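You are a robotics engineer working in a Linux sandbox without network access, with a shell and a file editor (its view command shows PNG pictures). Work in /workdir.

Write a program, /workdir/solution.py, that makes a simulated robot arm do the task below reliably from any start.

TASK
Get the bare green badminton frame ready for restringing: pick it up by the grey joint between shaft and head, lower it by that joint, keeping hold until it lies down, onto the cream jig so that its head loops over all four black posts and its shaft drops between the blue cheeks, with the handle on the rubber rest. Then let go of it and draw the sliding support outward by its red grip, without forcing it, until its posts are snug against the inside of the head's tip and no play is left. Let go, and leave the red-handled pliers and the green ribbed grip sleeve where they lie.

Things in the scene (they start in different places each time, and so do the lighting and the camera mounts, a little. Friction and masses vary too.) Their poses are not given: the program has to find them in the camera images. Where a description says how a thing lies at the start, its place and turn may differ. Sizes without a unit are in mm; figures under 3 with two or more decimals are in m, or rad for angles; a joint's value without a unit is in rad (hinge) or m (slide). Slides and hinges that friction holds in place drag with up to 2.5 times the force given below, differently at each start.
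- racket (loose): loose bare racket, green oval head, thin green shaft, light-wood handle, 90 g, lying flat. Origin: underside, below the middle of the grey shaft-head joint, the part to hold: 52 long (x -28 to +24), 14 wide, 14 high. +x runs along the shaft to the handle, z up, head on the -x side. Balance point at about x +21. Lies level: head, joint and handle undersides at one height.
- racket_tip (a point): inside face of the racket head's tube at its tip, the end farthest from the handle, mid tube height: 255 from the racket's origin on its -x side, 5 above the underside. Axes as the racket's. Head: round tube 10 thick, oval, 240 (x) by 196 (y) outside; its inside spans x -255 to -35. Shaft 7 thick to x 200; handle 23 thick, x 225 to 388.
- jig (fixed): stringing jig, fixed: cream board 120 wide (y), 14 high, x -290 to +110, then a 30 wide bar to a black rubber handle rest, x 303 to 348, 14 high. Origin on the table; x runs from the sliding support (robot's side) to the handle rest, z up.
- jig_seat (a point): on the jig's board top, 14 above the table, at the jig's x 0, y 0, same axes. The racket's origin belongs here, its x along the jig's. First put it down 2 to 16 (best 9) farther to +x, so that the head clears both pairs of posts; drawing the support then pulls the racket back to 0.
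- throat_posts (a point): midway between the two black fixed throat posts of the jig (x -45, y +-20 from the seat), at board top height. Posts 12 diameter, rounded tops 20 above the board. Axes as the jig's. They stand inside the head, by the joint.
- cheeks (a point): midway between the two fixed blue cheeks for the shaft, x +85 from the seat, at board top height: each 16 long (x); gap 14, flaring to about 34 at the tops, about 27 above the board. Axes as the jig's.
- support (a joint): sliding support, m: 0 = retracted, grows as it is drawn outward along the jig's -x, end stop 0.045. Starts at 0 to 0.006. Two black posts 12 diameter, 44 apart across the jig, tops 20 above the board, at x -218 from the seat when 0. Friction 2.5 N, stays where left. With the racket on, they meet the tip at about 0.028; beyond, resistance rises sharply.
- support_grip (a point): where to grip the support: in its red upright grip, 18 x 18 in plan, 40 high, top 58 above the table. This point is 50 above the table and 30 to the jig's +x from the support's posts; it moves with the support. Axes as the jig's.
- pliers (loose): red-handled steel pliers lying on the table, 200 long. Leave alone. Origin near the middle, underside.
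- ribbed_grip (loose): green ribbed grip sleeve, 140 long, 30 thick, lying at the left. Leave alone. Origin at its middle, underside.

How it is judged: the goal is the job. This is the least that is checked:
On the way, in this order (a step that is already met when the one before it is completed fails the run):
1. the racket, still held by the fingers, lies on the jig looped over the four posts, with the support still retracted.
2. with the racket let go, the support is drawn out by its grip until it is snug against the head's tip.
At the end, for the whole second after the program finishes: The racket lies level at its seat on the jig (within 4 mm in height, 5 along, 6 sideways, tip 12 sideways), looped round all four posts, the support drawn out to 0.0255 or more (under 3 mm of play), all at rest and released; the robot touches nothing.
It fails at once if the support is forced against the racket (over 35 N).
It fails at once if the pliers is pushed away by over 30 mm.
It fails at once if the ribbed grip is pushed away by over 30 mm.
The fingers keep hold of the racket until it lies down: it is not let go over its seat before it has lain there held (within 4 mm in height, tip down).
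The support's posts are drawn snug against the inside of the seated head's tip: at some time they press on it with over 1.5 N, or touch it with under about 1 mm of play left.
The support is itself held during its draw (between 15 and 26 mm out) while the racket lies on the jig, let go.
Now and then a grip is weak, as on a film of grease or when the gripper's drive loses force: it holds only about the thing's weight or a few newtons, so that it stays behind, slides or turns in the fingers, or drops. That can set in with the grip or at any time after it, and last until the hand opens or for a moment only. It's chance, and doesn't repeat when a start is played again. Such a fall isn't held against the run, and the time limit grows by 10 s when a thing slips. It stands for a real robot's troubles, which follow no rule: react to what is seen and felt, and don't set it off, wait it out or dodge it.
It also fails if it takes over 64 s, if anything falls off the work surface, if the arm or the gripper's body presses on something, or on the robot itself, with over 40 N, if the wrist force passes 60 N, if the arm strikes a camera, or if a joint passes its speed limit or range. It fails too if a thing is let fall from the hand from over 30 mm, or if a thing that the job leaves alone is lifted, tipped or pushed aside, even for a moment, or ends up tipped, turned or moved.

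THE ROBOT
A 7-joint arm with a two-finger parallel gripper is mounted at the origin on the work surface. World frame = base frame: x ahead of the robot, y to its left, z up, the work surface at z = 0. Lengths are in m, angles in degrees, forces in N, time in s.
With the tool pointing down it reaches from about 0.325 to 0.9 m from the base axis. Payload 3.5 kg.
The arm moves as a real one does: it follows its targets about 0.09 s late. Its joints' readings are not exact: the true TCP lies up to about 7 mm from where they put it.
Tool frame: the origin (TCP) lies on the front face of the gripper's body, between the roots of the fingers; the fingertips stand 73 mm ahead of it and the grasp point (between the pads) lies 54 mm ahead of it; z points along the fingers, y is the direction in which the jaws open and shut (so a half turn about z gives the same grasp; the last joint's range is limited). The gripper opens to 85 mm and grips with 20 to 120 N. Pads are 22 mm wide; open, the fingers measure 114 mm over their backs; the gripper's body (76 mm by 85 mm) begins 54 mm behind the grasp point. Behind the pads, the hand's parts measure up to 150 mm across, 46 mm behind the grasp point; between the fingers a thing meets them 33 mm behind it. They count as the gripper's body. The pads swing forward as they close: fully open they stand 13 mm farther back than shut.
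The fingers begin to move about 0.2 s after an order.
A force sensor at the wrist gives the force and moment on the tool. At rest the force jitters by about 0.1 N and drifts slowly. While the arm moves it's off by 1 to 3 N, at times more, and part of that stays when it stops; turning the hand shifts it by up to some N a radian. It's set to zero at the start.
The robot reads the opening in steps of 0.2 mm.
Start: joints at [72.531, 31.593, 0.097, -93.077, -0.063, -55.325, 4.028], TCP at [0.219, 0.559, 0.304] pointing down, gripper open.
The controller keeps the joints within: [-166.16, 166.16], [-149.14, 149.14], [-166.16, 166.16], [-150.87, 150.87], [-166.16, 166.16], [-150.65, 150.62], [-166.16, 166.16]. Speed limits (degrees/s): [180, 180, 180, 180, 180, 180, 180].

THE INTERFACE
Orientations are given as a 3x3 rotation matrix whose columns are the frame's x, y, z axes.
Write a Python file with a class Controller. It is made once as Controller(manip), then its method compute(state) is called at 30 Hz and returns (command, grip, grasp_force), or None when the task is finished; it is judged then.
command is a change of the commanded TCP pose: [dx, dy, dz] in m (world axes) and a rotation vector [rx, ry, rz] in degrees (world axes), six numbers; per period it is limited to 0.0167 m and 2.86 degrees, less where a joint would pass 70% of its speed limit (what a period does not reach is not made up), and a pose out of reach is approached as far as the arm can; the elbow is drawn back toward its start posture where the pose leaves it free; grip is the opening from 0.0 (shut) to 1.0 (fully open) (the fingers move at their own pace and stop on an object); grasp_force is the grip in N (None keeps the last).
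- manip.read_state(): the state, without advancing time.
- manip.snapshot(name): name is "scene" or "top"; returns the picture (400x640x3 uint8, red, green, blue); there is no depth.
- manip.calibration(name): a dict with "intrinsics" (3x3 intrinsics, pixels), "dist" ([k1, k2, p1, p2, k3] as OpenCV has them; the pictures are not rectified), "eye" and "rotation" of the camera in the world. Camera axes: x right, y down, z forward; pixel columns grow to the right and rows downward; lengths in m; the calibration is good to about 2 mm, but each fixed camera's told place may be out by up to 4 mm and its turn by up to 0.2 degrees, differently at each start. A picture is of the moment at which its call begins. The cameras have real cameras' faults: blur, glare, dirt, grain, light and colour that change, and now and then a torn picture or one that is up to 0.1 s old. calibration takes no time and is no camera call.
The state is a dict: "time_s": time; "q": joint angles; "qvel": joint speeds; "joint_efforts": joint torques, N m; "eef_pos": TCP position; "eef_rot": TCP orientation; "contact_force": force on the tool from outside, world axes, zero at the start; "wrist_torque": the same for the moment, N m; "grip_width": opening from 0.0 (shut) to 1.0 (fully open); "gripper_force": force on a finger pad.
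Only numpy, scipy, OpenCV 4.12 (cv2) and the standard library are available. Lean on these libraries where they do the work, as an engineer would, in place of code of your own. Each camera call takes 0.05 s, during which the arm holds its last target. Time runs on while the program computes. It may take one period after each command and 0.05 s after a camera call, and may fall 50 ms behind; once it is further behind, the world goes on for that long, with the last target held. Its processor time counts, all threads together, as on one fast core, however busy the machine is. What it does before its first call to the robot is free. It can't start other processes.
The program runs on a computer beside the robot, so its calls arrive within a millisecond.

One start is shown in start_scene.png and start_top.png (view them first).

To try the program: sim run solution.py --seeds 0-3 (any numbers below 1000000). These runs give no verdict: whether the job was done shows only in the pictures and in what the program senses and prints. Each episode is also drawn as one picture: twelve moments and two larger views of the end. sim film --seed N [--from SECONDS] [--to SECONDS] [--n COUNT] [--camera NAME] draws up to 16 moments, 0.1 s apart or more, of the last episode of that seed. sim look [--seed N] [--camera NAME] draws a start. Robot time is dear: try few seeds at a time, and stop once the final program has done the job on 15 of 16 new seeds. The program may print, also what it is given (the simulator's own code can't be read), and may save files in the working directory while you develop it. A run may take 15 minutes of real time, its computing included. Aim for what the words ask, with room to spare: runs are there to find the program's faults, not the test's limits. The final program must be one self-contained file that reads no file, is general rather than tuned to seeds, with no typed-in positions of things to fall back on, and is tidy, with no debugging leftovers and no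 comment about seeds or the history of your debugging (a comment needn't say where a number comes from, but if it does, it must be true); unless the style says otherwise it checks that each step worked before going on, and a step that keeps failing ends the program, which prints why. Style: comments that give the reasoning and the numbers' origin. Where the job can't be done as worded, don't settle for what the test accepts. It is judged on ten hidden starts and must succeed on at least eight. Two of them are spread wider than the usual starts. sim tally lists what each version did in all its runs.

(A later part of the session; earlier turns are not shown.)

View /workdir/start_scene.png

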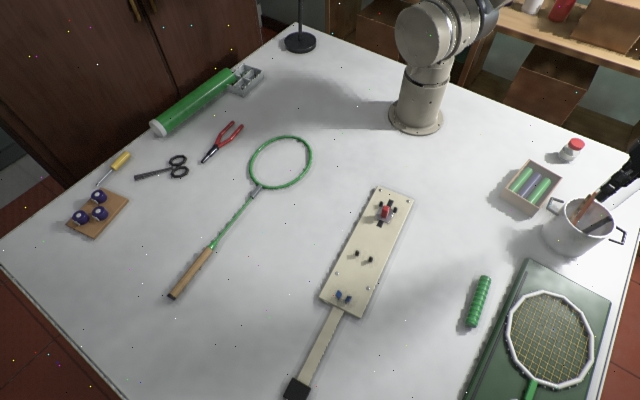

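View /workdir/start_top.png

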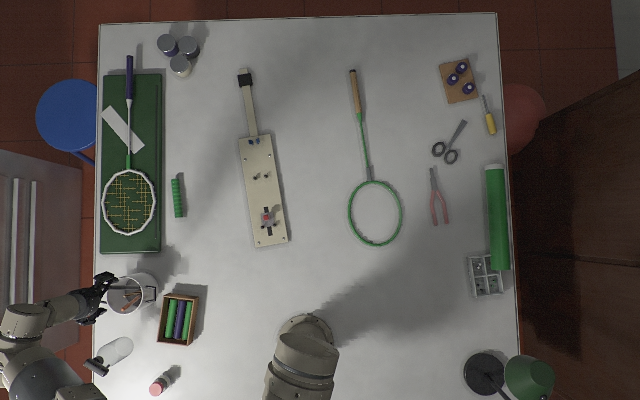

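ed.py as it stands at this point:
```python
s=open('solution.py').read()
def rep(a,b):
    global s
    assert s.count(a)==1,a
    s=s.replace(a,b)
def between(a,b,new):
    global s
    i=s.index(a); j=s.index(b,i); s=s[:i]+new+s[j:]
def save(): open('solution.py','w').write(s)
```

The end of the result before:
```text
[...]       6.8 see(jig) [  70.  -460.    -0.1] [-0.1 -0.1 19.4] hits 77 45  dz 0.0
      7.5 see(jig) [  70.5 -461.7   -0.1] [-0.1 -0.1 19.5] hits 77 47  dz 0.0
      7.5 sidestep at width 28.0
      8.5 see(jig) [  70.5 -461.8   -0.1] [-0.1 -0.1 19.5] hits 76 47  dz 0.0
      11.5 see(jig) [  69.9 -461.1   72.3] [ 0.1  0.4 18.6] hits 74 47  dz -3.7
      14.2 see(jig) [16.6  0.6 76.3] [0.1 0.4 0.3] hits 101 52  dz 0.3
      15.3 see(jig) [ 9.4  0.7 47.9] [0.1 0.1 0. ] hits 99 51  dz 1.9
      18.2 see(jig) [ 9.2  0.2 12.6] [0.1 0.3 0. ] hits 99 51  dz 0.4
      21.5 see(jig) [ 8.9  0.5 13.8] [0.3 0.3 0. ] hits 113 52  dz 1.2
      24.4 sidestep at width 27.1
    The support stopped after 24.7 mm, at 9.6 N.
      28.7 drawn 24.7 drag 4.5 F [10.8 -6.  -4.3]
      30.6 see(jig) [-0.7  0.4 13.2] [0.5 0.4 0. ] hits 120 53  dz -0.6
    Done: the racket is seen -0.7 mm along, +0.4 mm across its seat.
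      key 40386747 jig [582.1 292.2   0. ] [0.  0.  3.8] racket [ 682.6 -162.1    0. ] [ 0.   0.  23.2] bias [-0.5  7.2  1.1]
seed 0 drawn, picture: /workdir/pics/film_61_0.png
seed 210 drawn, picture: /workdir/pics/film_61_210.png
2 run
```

```bash
cd /workdir; python3 - <<'E'
from ed import *
rep('''            if again:
''','''            if again:
                print(f"{self.state['time_s']:.1f} s: the grip is feeble, gripping again.")
''')
save()
E
sim run solution.py --seeds 300-305 | grep -v drawn,
```

```text
seed 300: ran (30.02 s, 0.92 s of it while the program computed)
  peaks (forces smoothed over 0.04 s; joint_speed as a share of its limit): {'wrist_N': 15.44, 'joint_speed': 0.31}
  printed:
    The support stopped after 26.4 mm, at 7.9 N.
    Done: the racket is seen -0.9 mm along, -0.1 mm across its seat.
seed 301: ran (30.48 s, 1.02 s of it while the program computed)
  peaks (forces smoothed over 0.04 s; joint_speed as a share of its limit): {'wrist_N': 12.88, 'joint_speed': 0.37}
  printed:
    The support stopped after 28.3 mm, at 9.7 N.
    Done: the racket is seen -0.4 mm along, +0.4 mm across its seat.
seed 302: ran (30.14 s, 0.97 s of it while the program computed)
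  peaks (forces smoothed over 0.04 s; joint_speed as a share of its limit): {'wrist_N': 13.21, 'joint_speed': 0.33}
  printed:
    The support stopped after 24.6 mm, at 10.8 N.
    Done: the racket is seen -0.3 mm along, -0.2 mm across its seat.
seed 303: ran (31.3 s, 0.97 s of it while the program computed)
  peaks (forces smoothed over 0.04 s; joint_speed as a share of its limit): {'wrist_N': 15.47, 'joint_speed': 0.31}
  printed:
    The support stopped after 28.2 mm, at 11.2 N.
    Done: the racket is seen -0.9 mm along, -0.7 mm across its seat.
seed 304: ran (30.22 s, 1.06 s of it while the program computed)
  peaks (forces smoothed over 0.04 s; joint_speed as a share of its limit): {'wrist_N': 14.65, 'joint_speed': 0.32}
  printed:
    The support stopped after 27.6 mm, at 10.1 N.
    Done: the racket is seen -0.5 mm along, +0.3 mm across its seat.
seed 305: ran (30.74 s, 0.97 s of it while the program computed)
  peaks (forces smoothed over 0.04 s; joint_speed as a share of its limit): {'wrist_N': 13.44, 'joint_speed': 0.33}
  printed:
    The support stopped after 28.5 mm, at 7.6 N.
    Done: the racket is seen -0.6 mm along, +0.3 mm across its seat.
6 run
```

```bash
cd /workdir; sim tally | tail -2; sim run solution.py --seeds 306-310 | grep -v drawn,
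```

```text
version 12, dev.py: 2 runs, on seeds 0,210; peak wrist force 17 N, highest fall 0 mm, largest shift of a thing to be left alone 0 mm
version 13, solution.py as it stands: 6 runs, on seeds 300-305; peak wrist force 16 N, highest fall 0 mm, largest shift of a thing to be left alone 0 mm
seed 306: ran (30.14 s, 0.97 s of it while the program computed)
  peaks (forces smoothed over 0.04 s; joint_speed as a share of its limit): {'wrist_N': 13.98, 'joint_speed': 0.35}
  printed:
    The support stopped after 28.8 mm, at 10.9 N.
    Done: the racket is seen -0.1 mm along, +1.1 mm across its seat.
seed 307: ran (29.34 s, 0.81 s of it while the program computed)
  peaks (forces smoothed over 0.04 s; joint_speed as a share of its limit): {'wrist_N': 13.12, 'joint_speed': 0.36}
  printed:
    The support stopped after 26.9 mm, at 8.1 N.
    Done: the racket is seen -0.5 mm along, +0.4 mm across its seat.
seed 308: ran (30.5 s, 0.93 s of it while the program computed)
  peaks (forces smoothed over 0.04 s; joint_speed as a share of its limit): {'wrist_N': 11.99, 'joint_speed': 0.32}
  printed:
    The support stopped after 24.6 mm, at 9.5 N.
    Done: the racket is seen -0.4 mm along, +0.3 mm across its seat.
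seed 309: ran (29.49 s, 0.92 s of it while the program computed)
  peaks (forces smoothed over 0.04 s; joint_speed as a share of its limit): {'wrist_N': 11.94, 'joint_speed': 0.35}
  printed:
    The support stopped after 23.4 mm, at 11.2 N.
    Done: the racket is seen -0.4 mm along, +0.6 mm across its seat.
seed 310: ran (30.88 s, 0.98 s of it while the program computed)
  peaks (forces smoothed over 0.04 s; joint_speed as a share of its limit): {'wrist_N': 12.31, 'joint_speed': 0.34}
  printed:
    The support stopped after 27.3 mm, at 7.8 N.
    Done: the racket is seen -0.4 mm along, +0.0 mm across its seat.
5 run
```

```bash
cd /workdir; sim run solution.py --seeds 311-315 | grep -v drawn,; sim tally | tail -7; python3 - <<'E'
import cv2,glob,numpy as np
T=[]
for s in range(300,316):
    im=cv2.imread(glob.glob('pics/film_*_%d.png'%s)[0])[825:1125,800:1160]
    im=cv2.resize(im,None,fx=1.35,fy=1.35,interpolation=cv2.INTER_CUBIC); cv2.putText(im,str(s),(8,24),0,.8,(0,255,255),2); T.append(im)
cv2.imwrite('a.png',np.vstack([np.hstack(T[i:i+4]) for i in range(0,16,4)]))
E
grep -niE "seed|debug|pickle|workdir" solution.py; wc -l solution.py
```

View /workdir/a.png

```text
seed 311: ran (31.46 s, 0.82 s of it while the program computed)
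  peaks (forces smoothed over 0.04 s; joint_speed as a share of its limit): {'wrist_N': 12.3, 'joint_speed': 0.32}
  printed:
    The support stopped after 28.7 mm, at 9.7 N.
    Done: the racket is seen -1.1 mm along, -0.4 mm across its seat.
seed 312: ran (31.53 s, 1.0 s of it while the program computed)
  peaks (forces smoothed over 0.04 s; joint_speed as a share of its limit): {'wrist_N': 14.92, 'joint_speed': 0.35}
  printed:
    9.2 s: the grip is feeble, gripping again.
    The support stopped after 23.9 mm, at 8.9 N.
    Done: the racket is seen -0.5 mm along, +0.4 mm across its seat.
seed 313: ran (30.55 s, 0.95 s of it while the program computed)
  peaks (forces smoothed over 0.04 s; joint_speed as a share of its limit): {'wrist_N': 15.23, 'joint_speed': 0.33}
  printed:
    The support stopped after 28.7 mm, at 9.7 N.
    Done: the racket is seen -0.4 mm along, +0.2 mm across its seat.
seed 314: stopped at 64.00 s: out of time (64.0 s, 2.21 s of it while the program computed)
  peaks (forces smoothed over 0.04 s; joint_speed as a share of its limit): {'wrist_N': 13.07, 'joint_speed': 0.33}
  printed:
    19.1 s, mount_racket: the racket does not lie down on the jig.
    43.1 s, mount_racket: the racket does not lie down on the jig.
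seed 315: ran (32.2 s, 0.9 s of it while the program computed)
  peaks (forces smoothed over 0.04 s; joint_speed as a share of its limit): {'wrist_N': 14.32, 'joint_speed': 0.34}
  printed:
    The support stopped after 27.2 mm, at 10.3 N.
    Done: the racket is seen -1.0 mm along, -0.2 mm across its seat.
5 run
version 7, inj.py: 3 runs, on seeds 8,12-13; peak wrist force 15 N, highest fall 38 mm, largest shift of a thing to be left alone 0 mm
version 8, solution.py: 10 runs, on seeds 100-109; peak wrist force 18 N, highest fall 15 mm, largest shift of a thing to be left alone 0 mm
version 9, dev.py: 2 runs, on seeds 101,104; peak wrist force 15 N, highest fall 0 mm, largest shift of a thing to be left alone 0 mm
version 10, solution.py: 11 runs, on seeds 200-210; peak wrist force 17 N, highest fall 0 mm, largest shift of a thing to be left alone 0 mm
version 11, dev.py: 1 runs, on seeds 210; peak wrist force 8 N, highest fall 0 mm, largest shift of a thing to be left alone 0 mm
version 12, dev.py: 2 runs, on seeds 0,210; peak wrist force 17 N, highest fall 0 mm, largest shift of a thing to be left alone 0 mm
version 13, solution.py as it stands: 16 runs, on seeds 300-315; peak wrist force 16 N, highest fall 0 mm, largest shift of a thing to be left alone 0 mm
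853 solution.py
```

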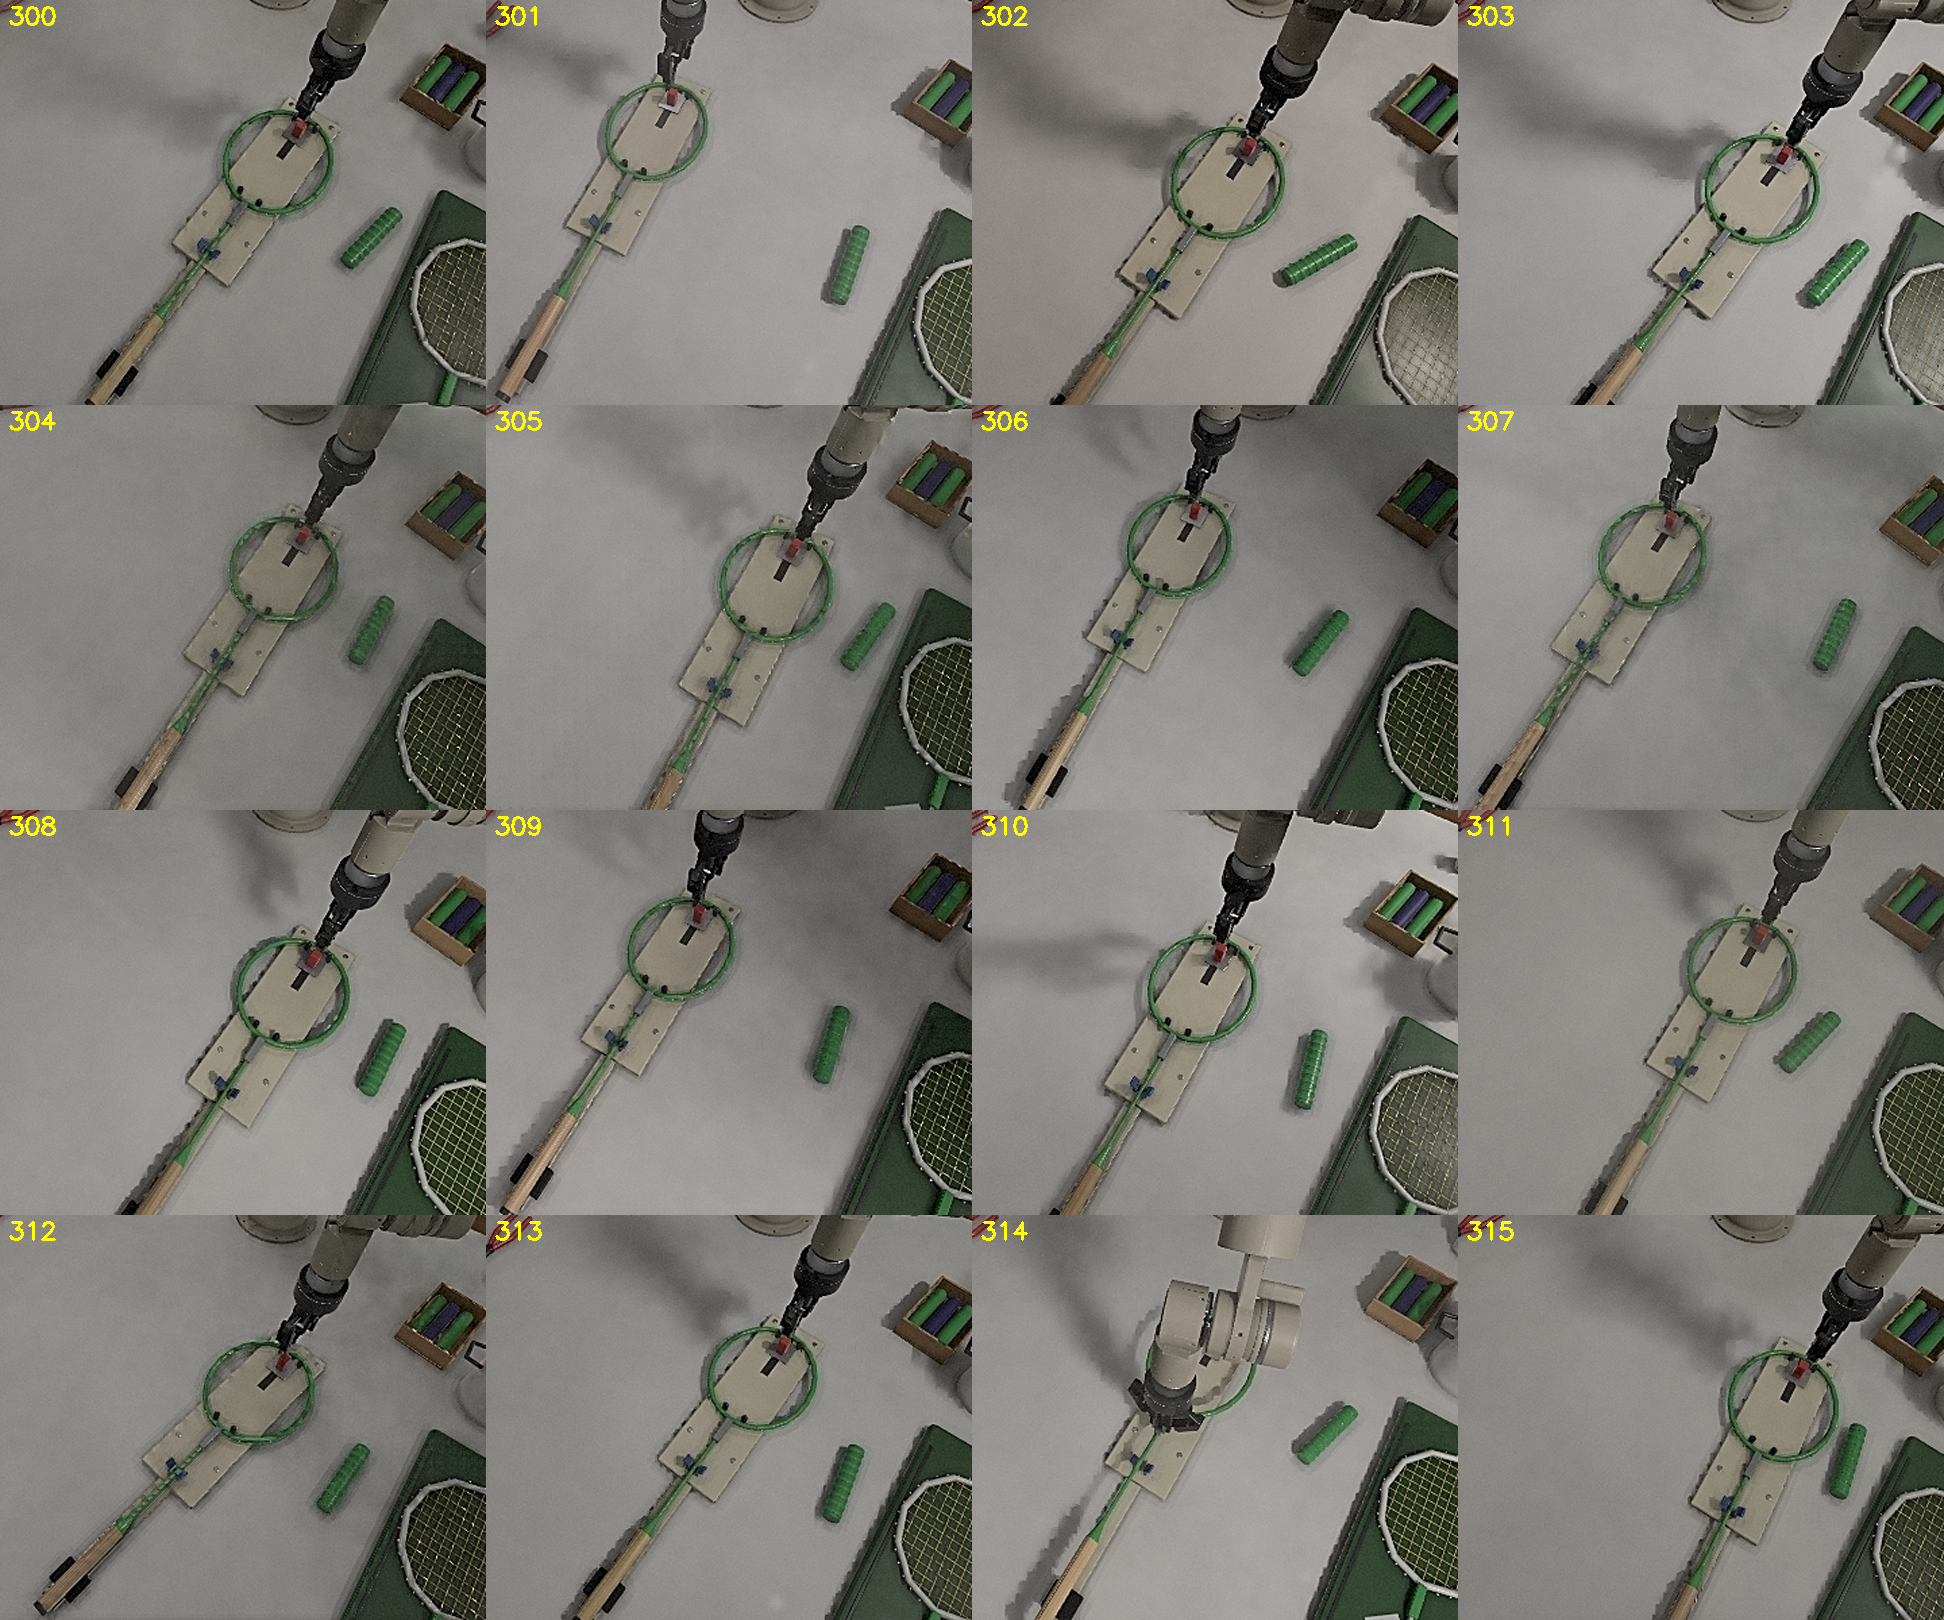

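```bash
cd /workdir; a=$(sim film --seed 314 --from 14.5 --to 19 --n 4 | cut -d' ' -f2); b=$(sim film --seed 314 --from 14.5 --to 19 --n 4 --camera top| cut -d' ' -f2); c=$(sim look --seed 314 --camera scene| cut -d' ' -f2); d=$(sim look --seed 314 --camera top| cut -d' ' -f2); python3 - $a $b $c $d <<'E'
import cv2,sys,numpy as np
I=[cv2.imread(f) for f in sys.argv[1:]]; print([i.shape for i in I])
R=[I[0],I[1],np.hstack(I[2:])]
cv2.imwrite('a.png',np.vstack([cv2.resize(r,(1600,r.shape[0]*1600//r.shape[1]),interpolation=cv2.INTER_CUBIC) for r in R]))
E
```

View /workdir/a.png

```text
[(900, 1200, 3), (900, 1200, 3), (400, 640, 3), (400, 640, 3)]
```

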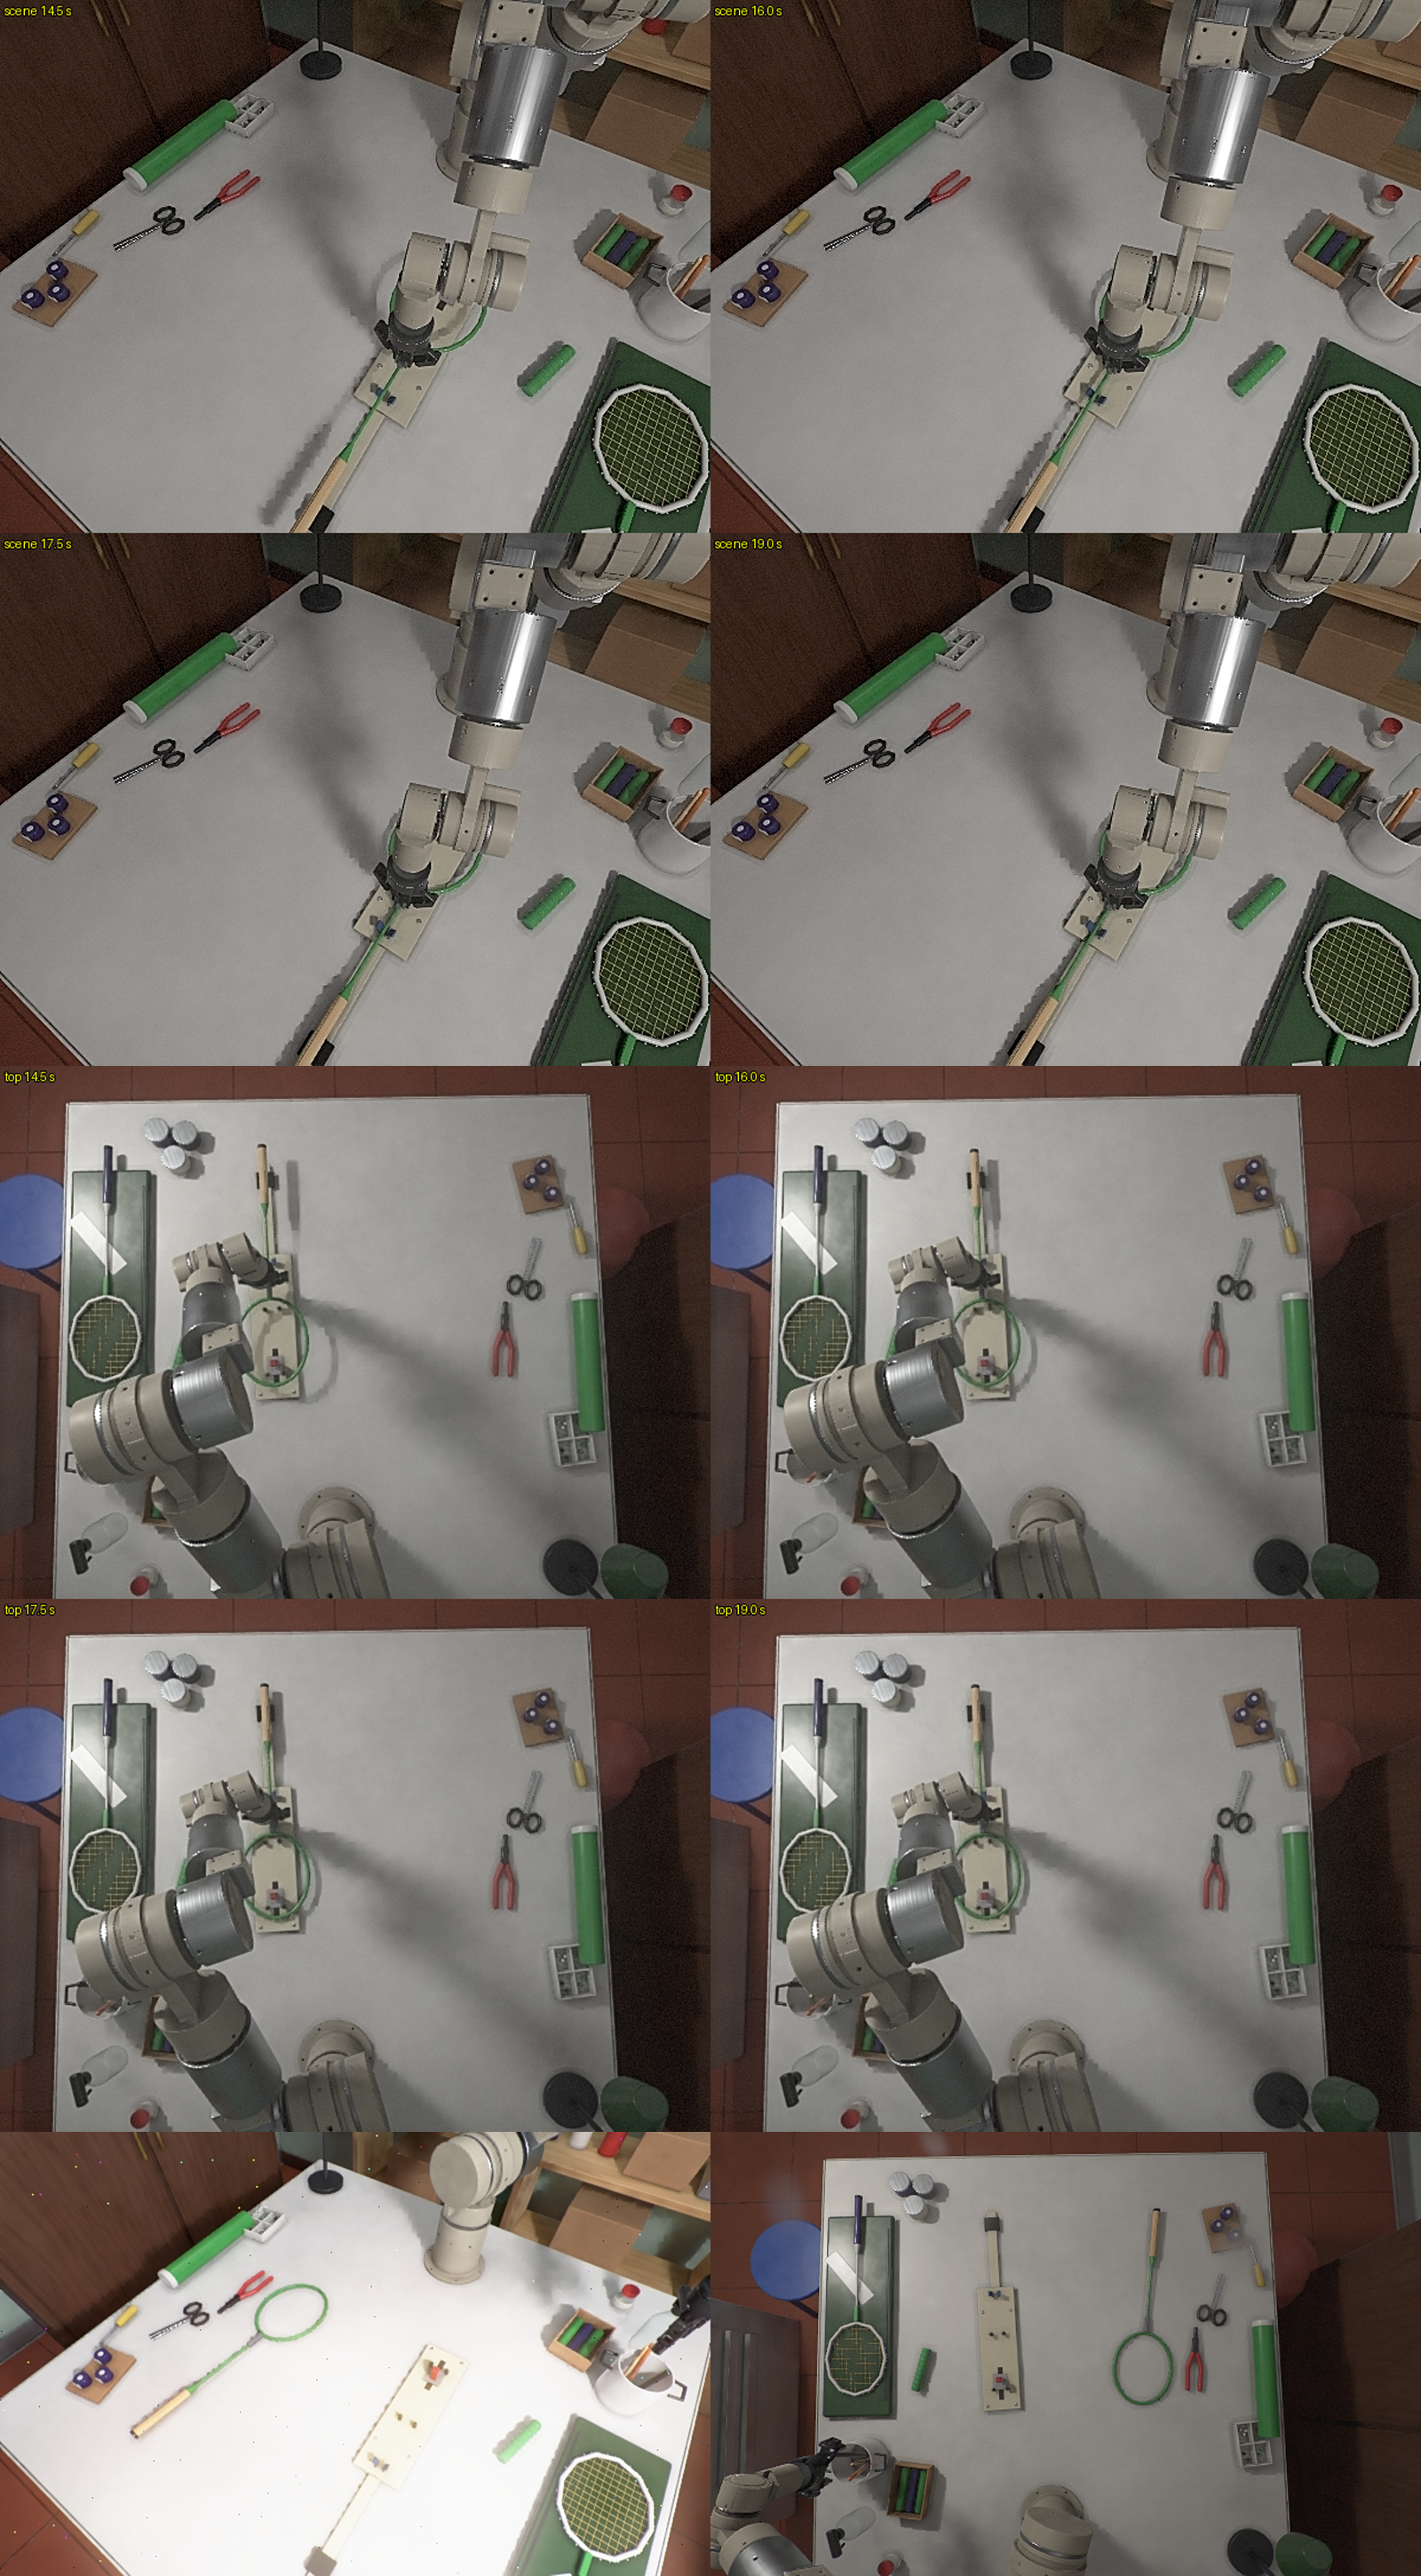

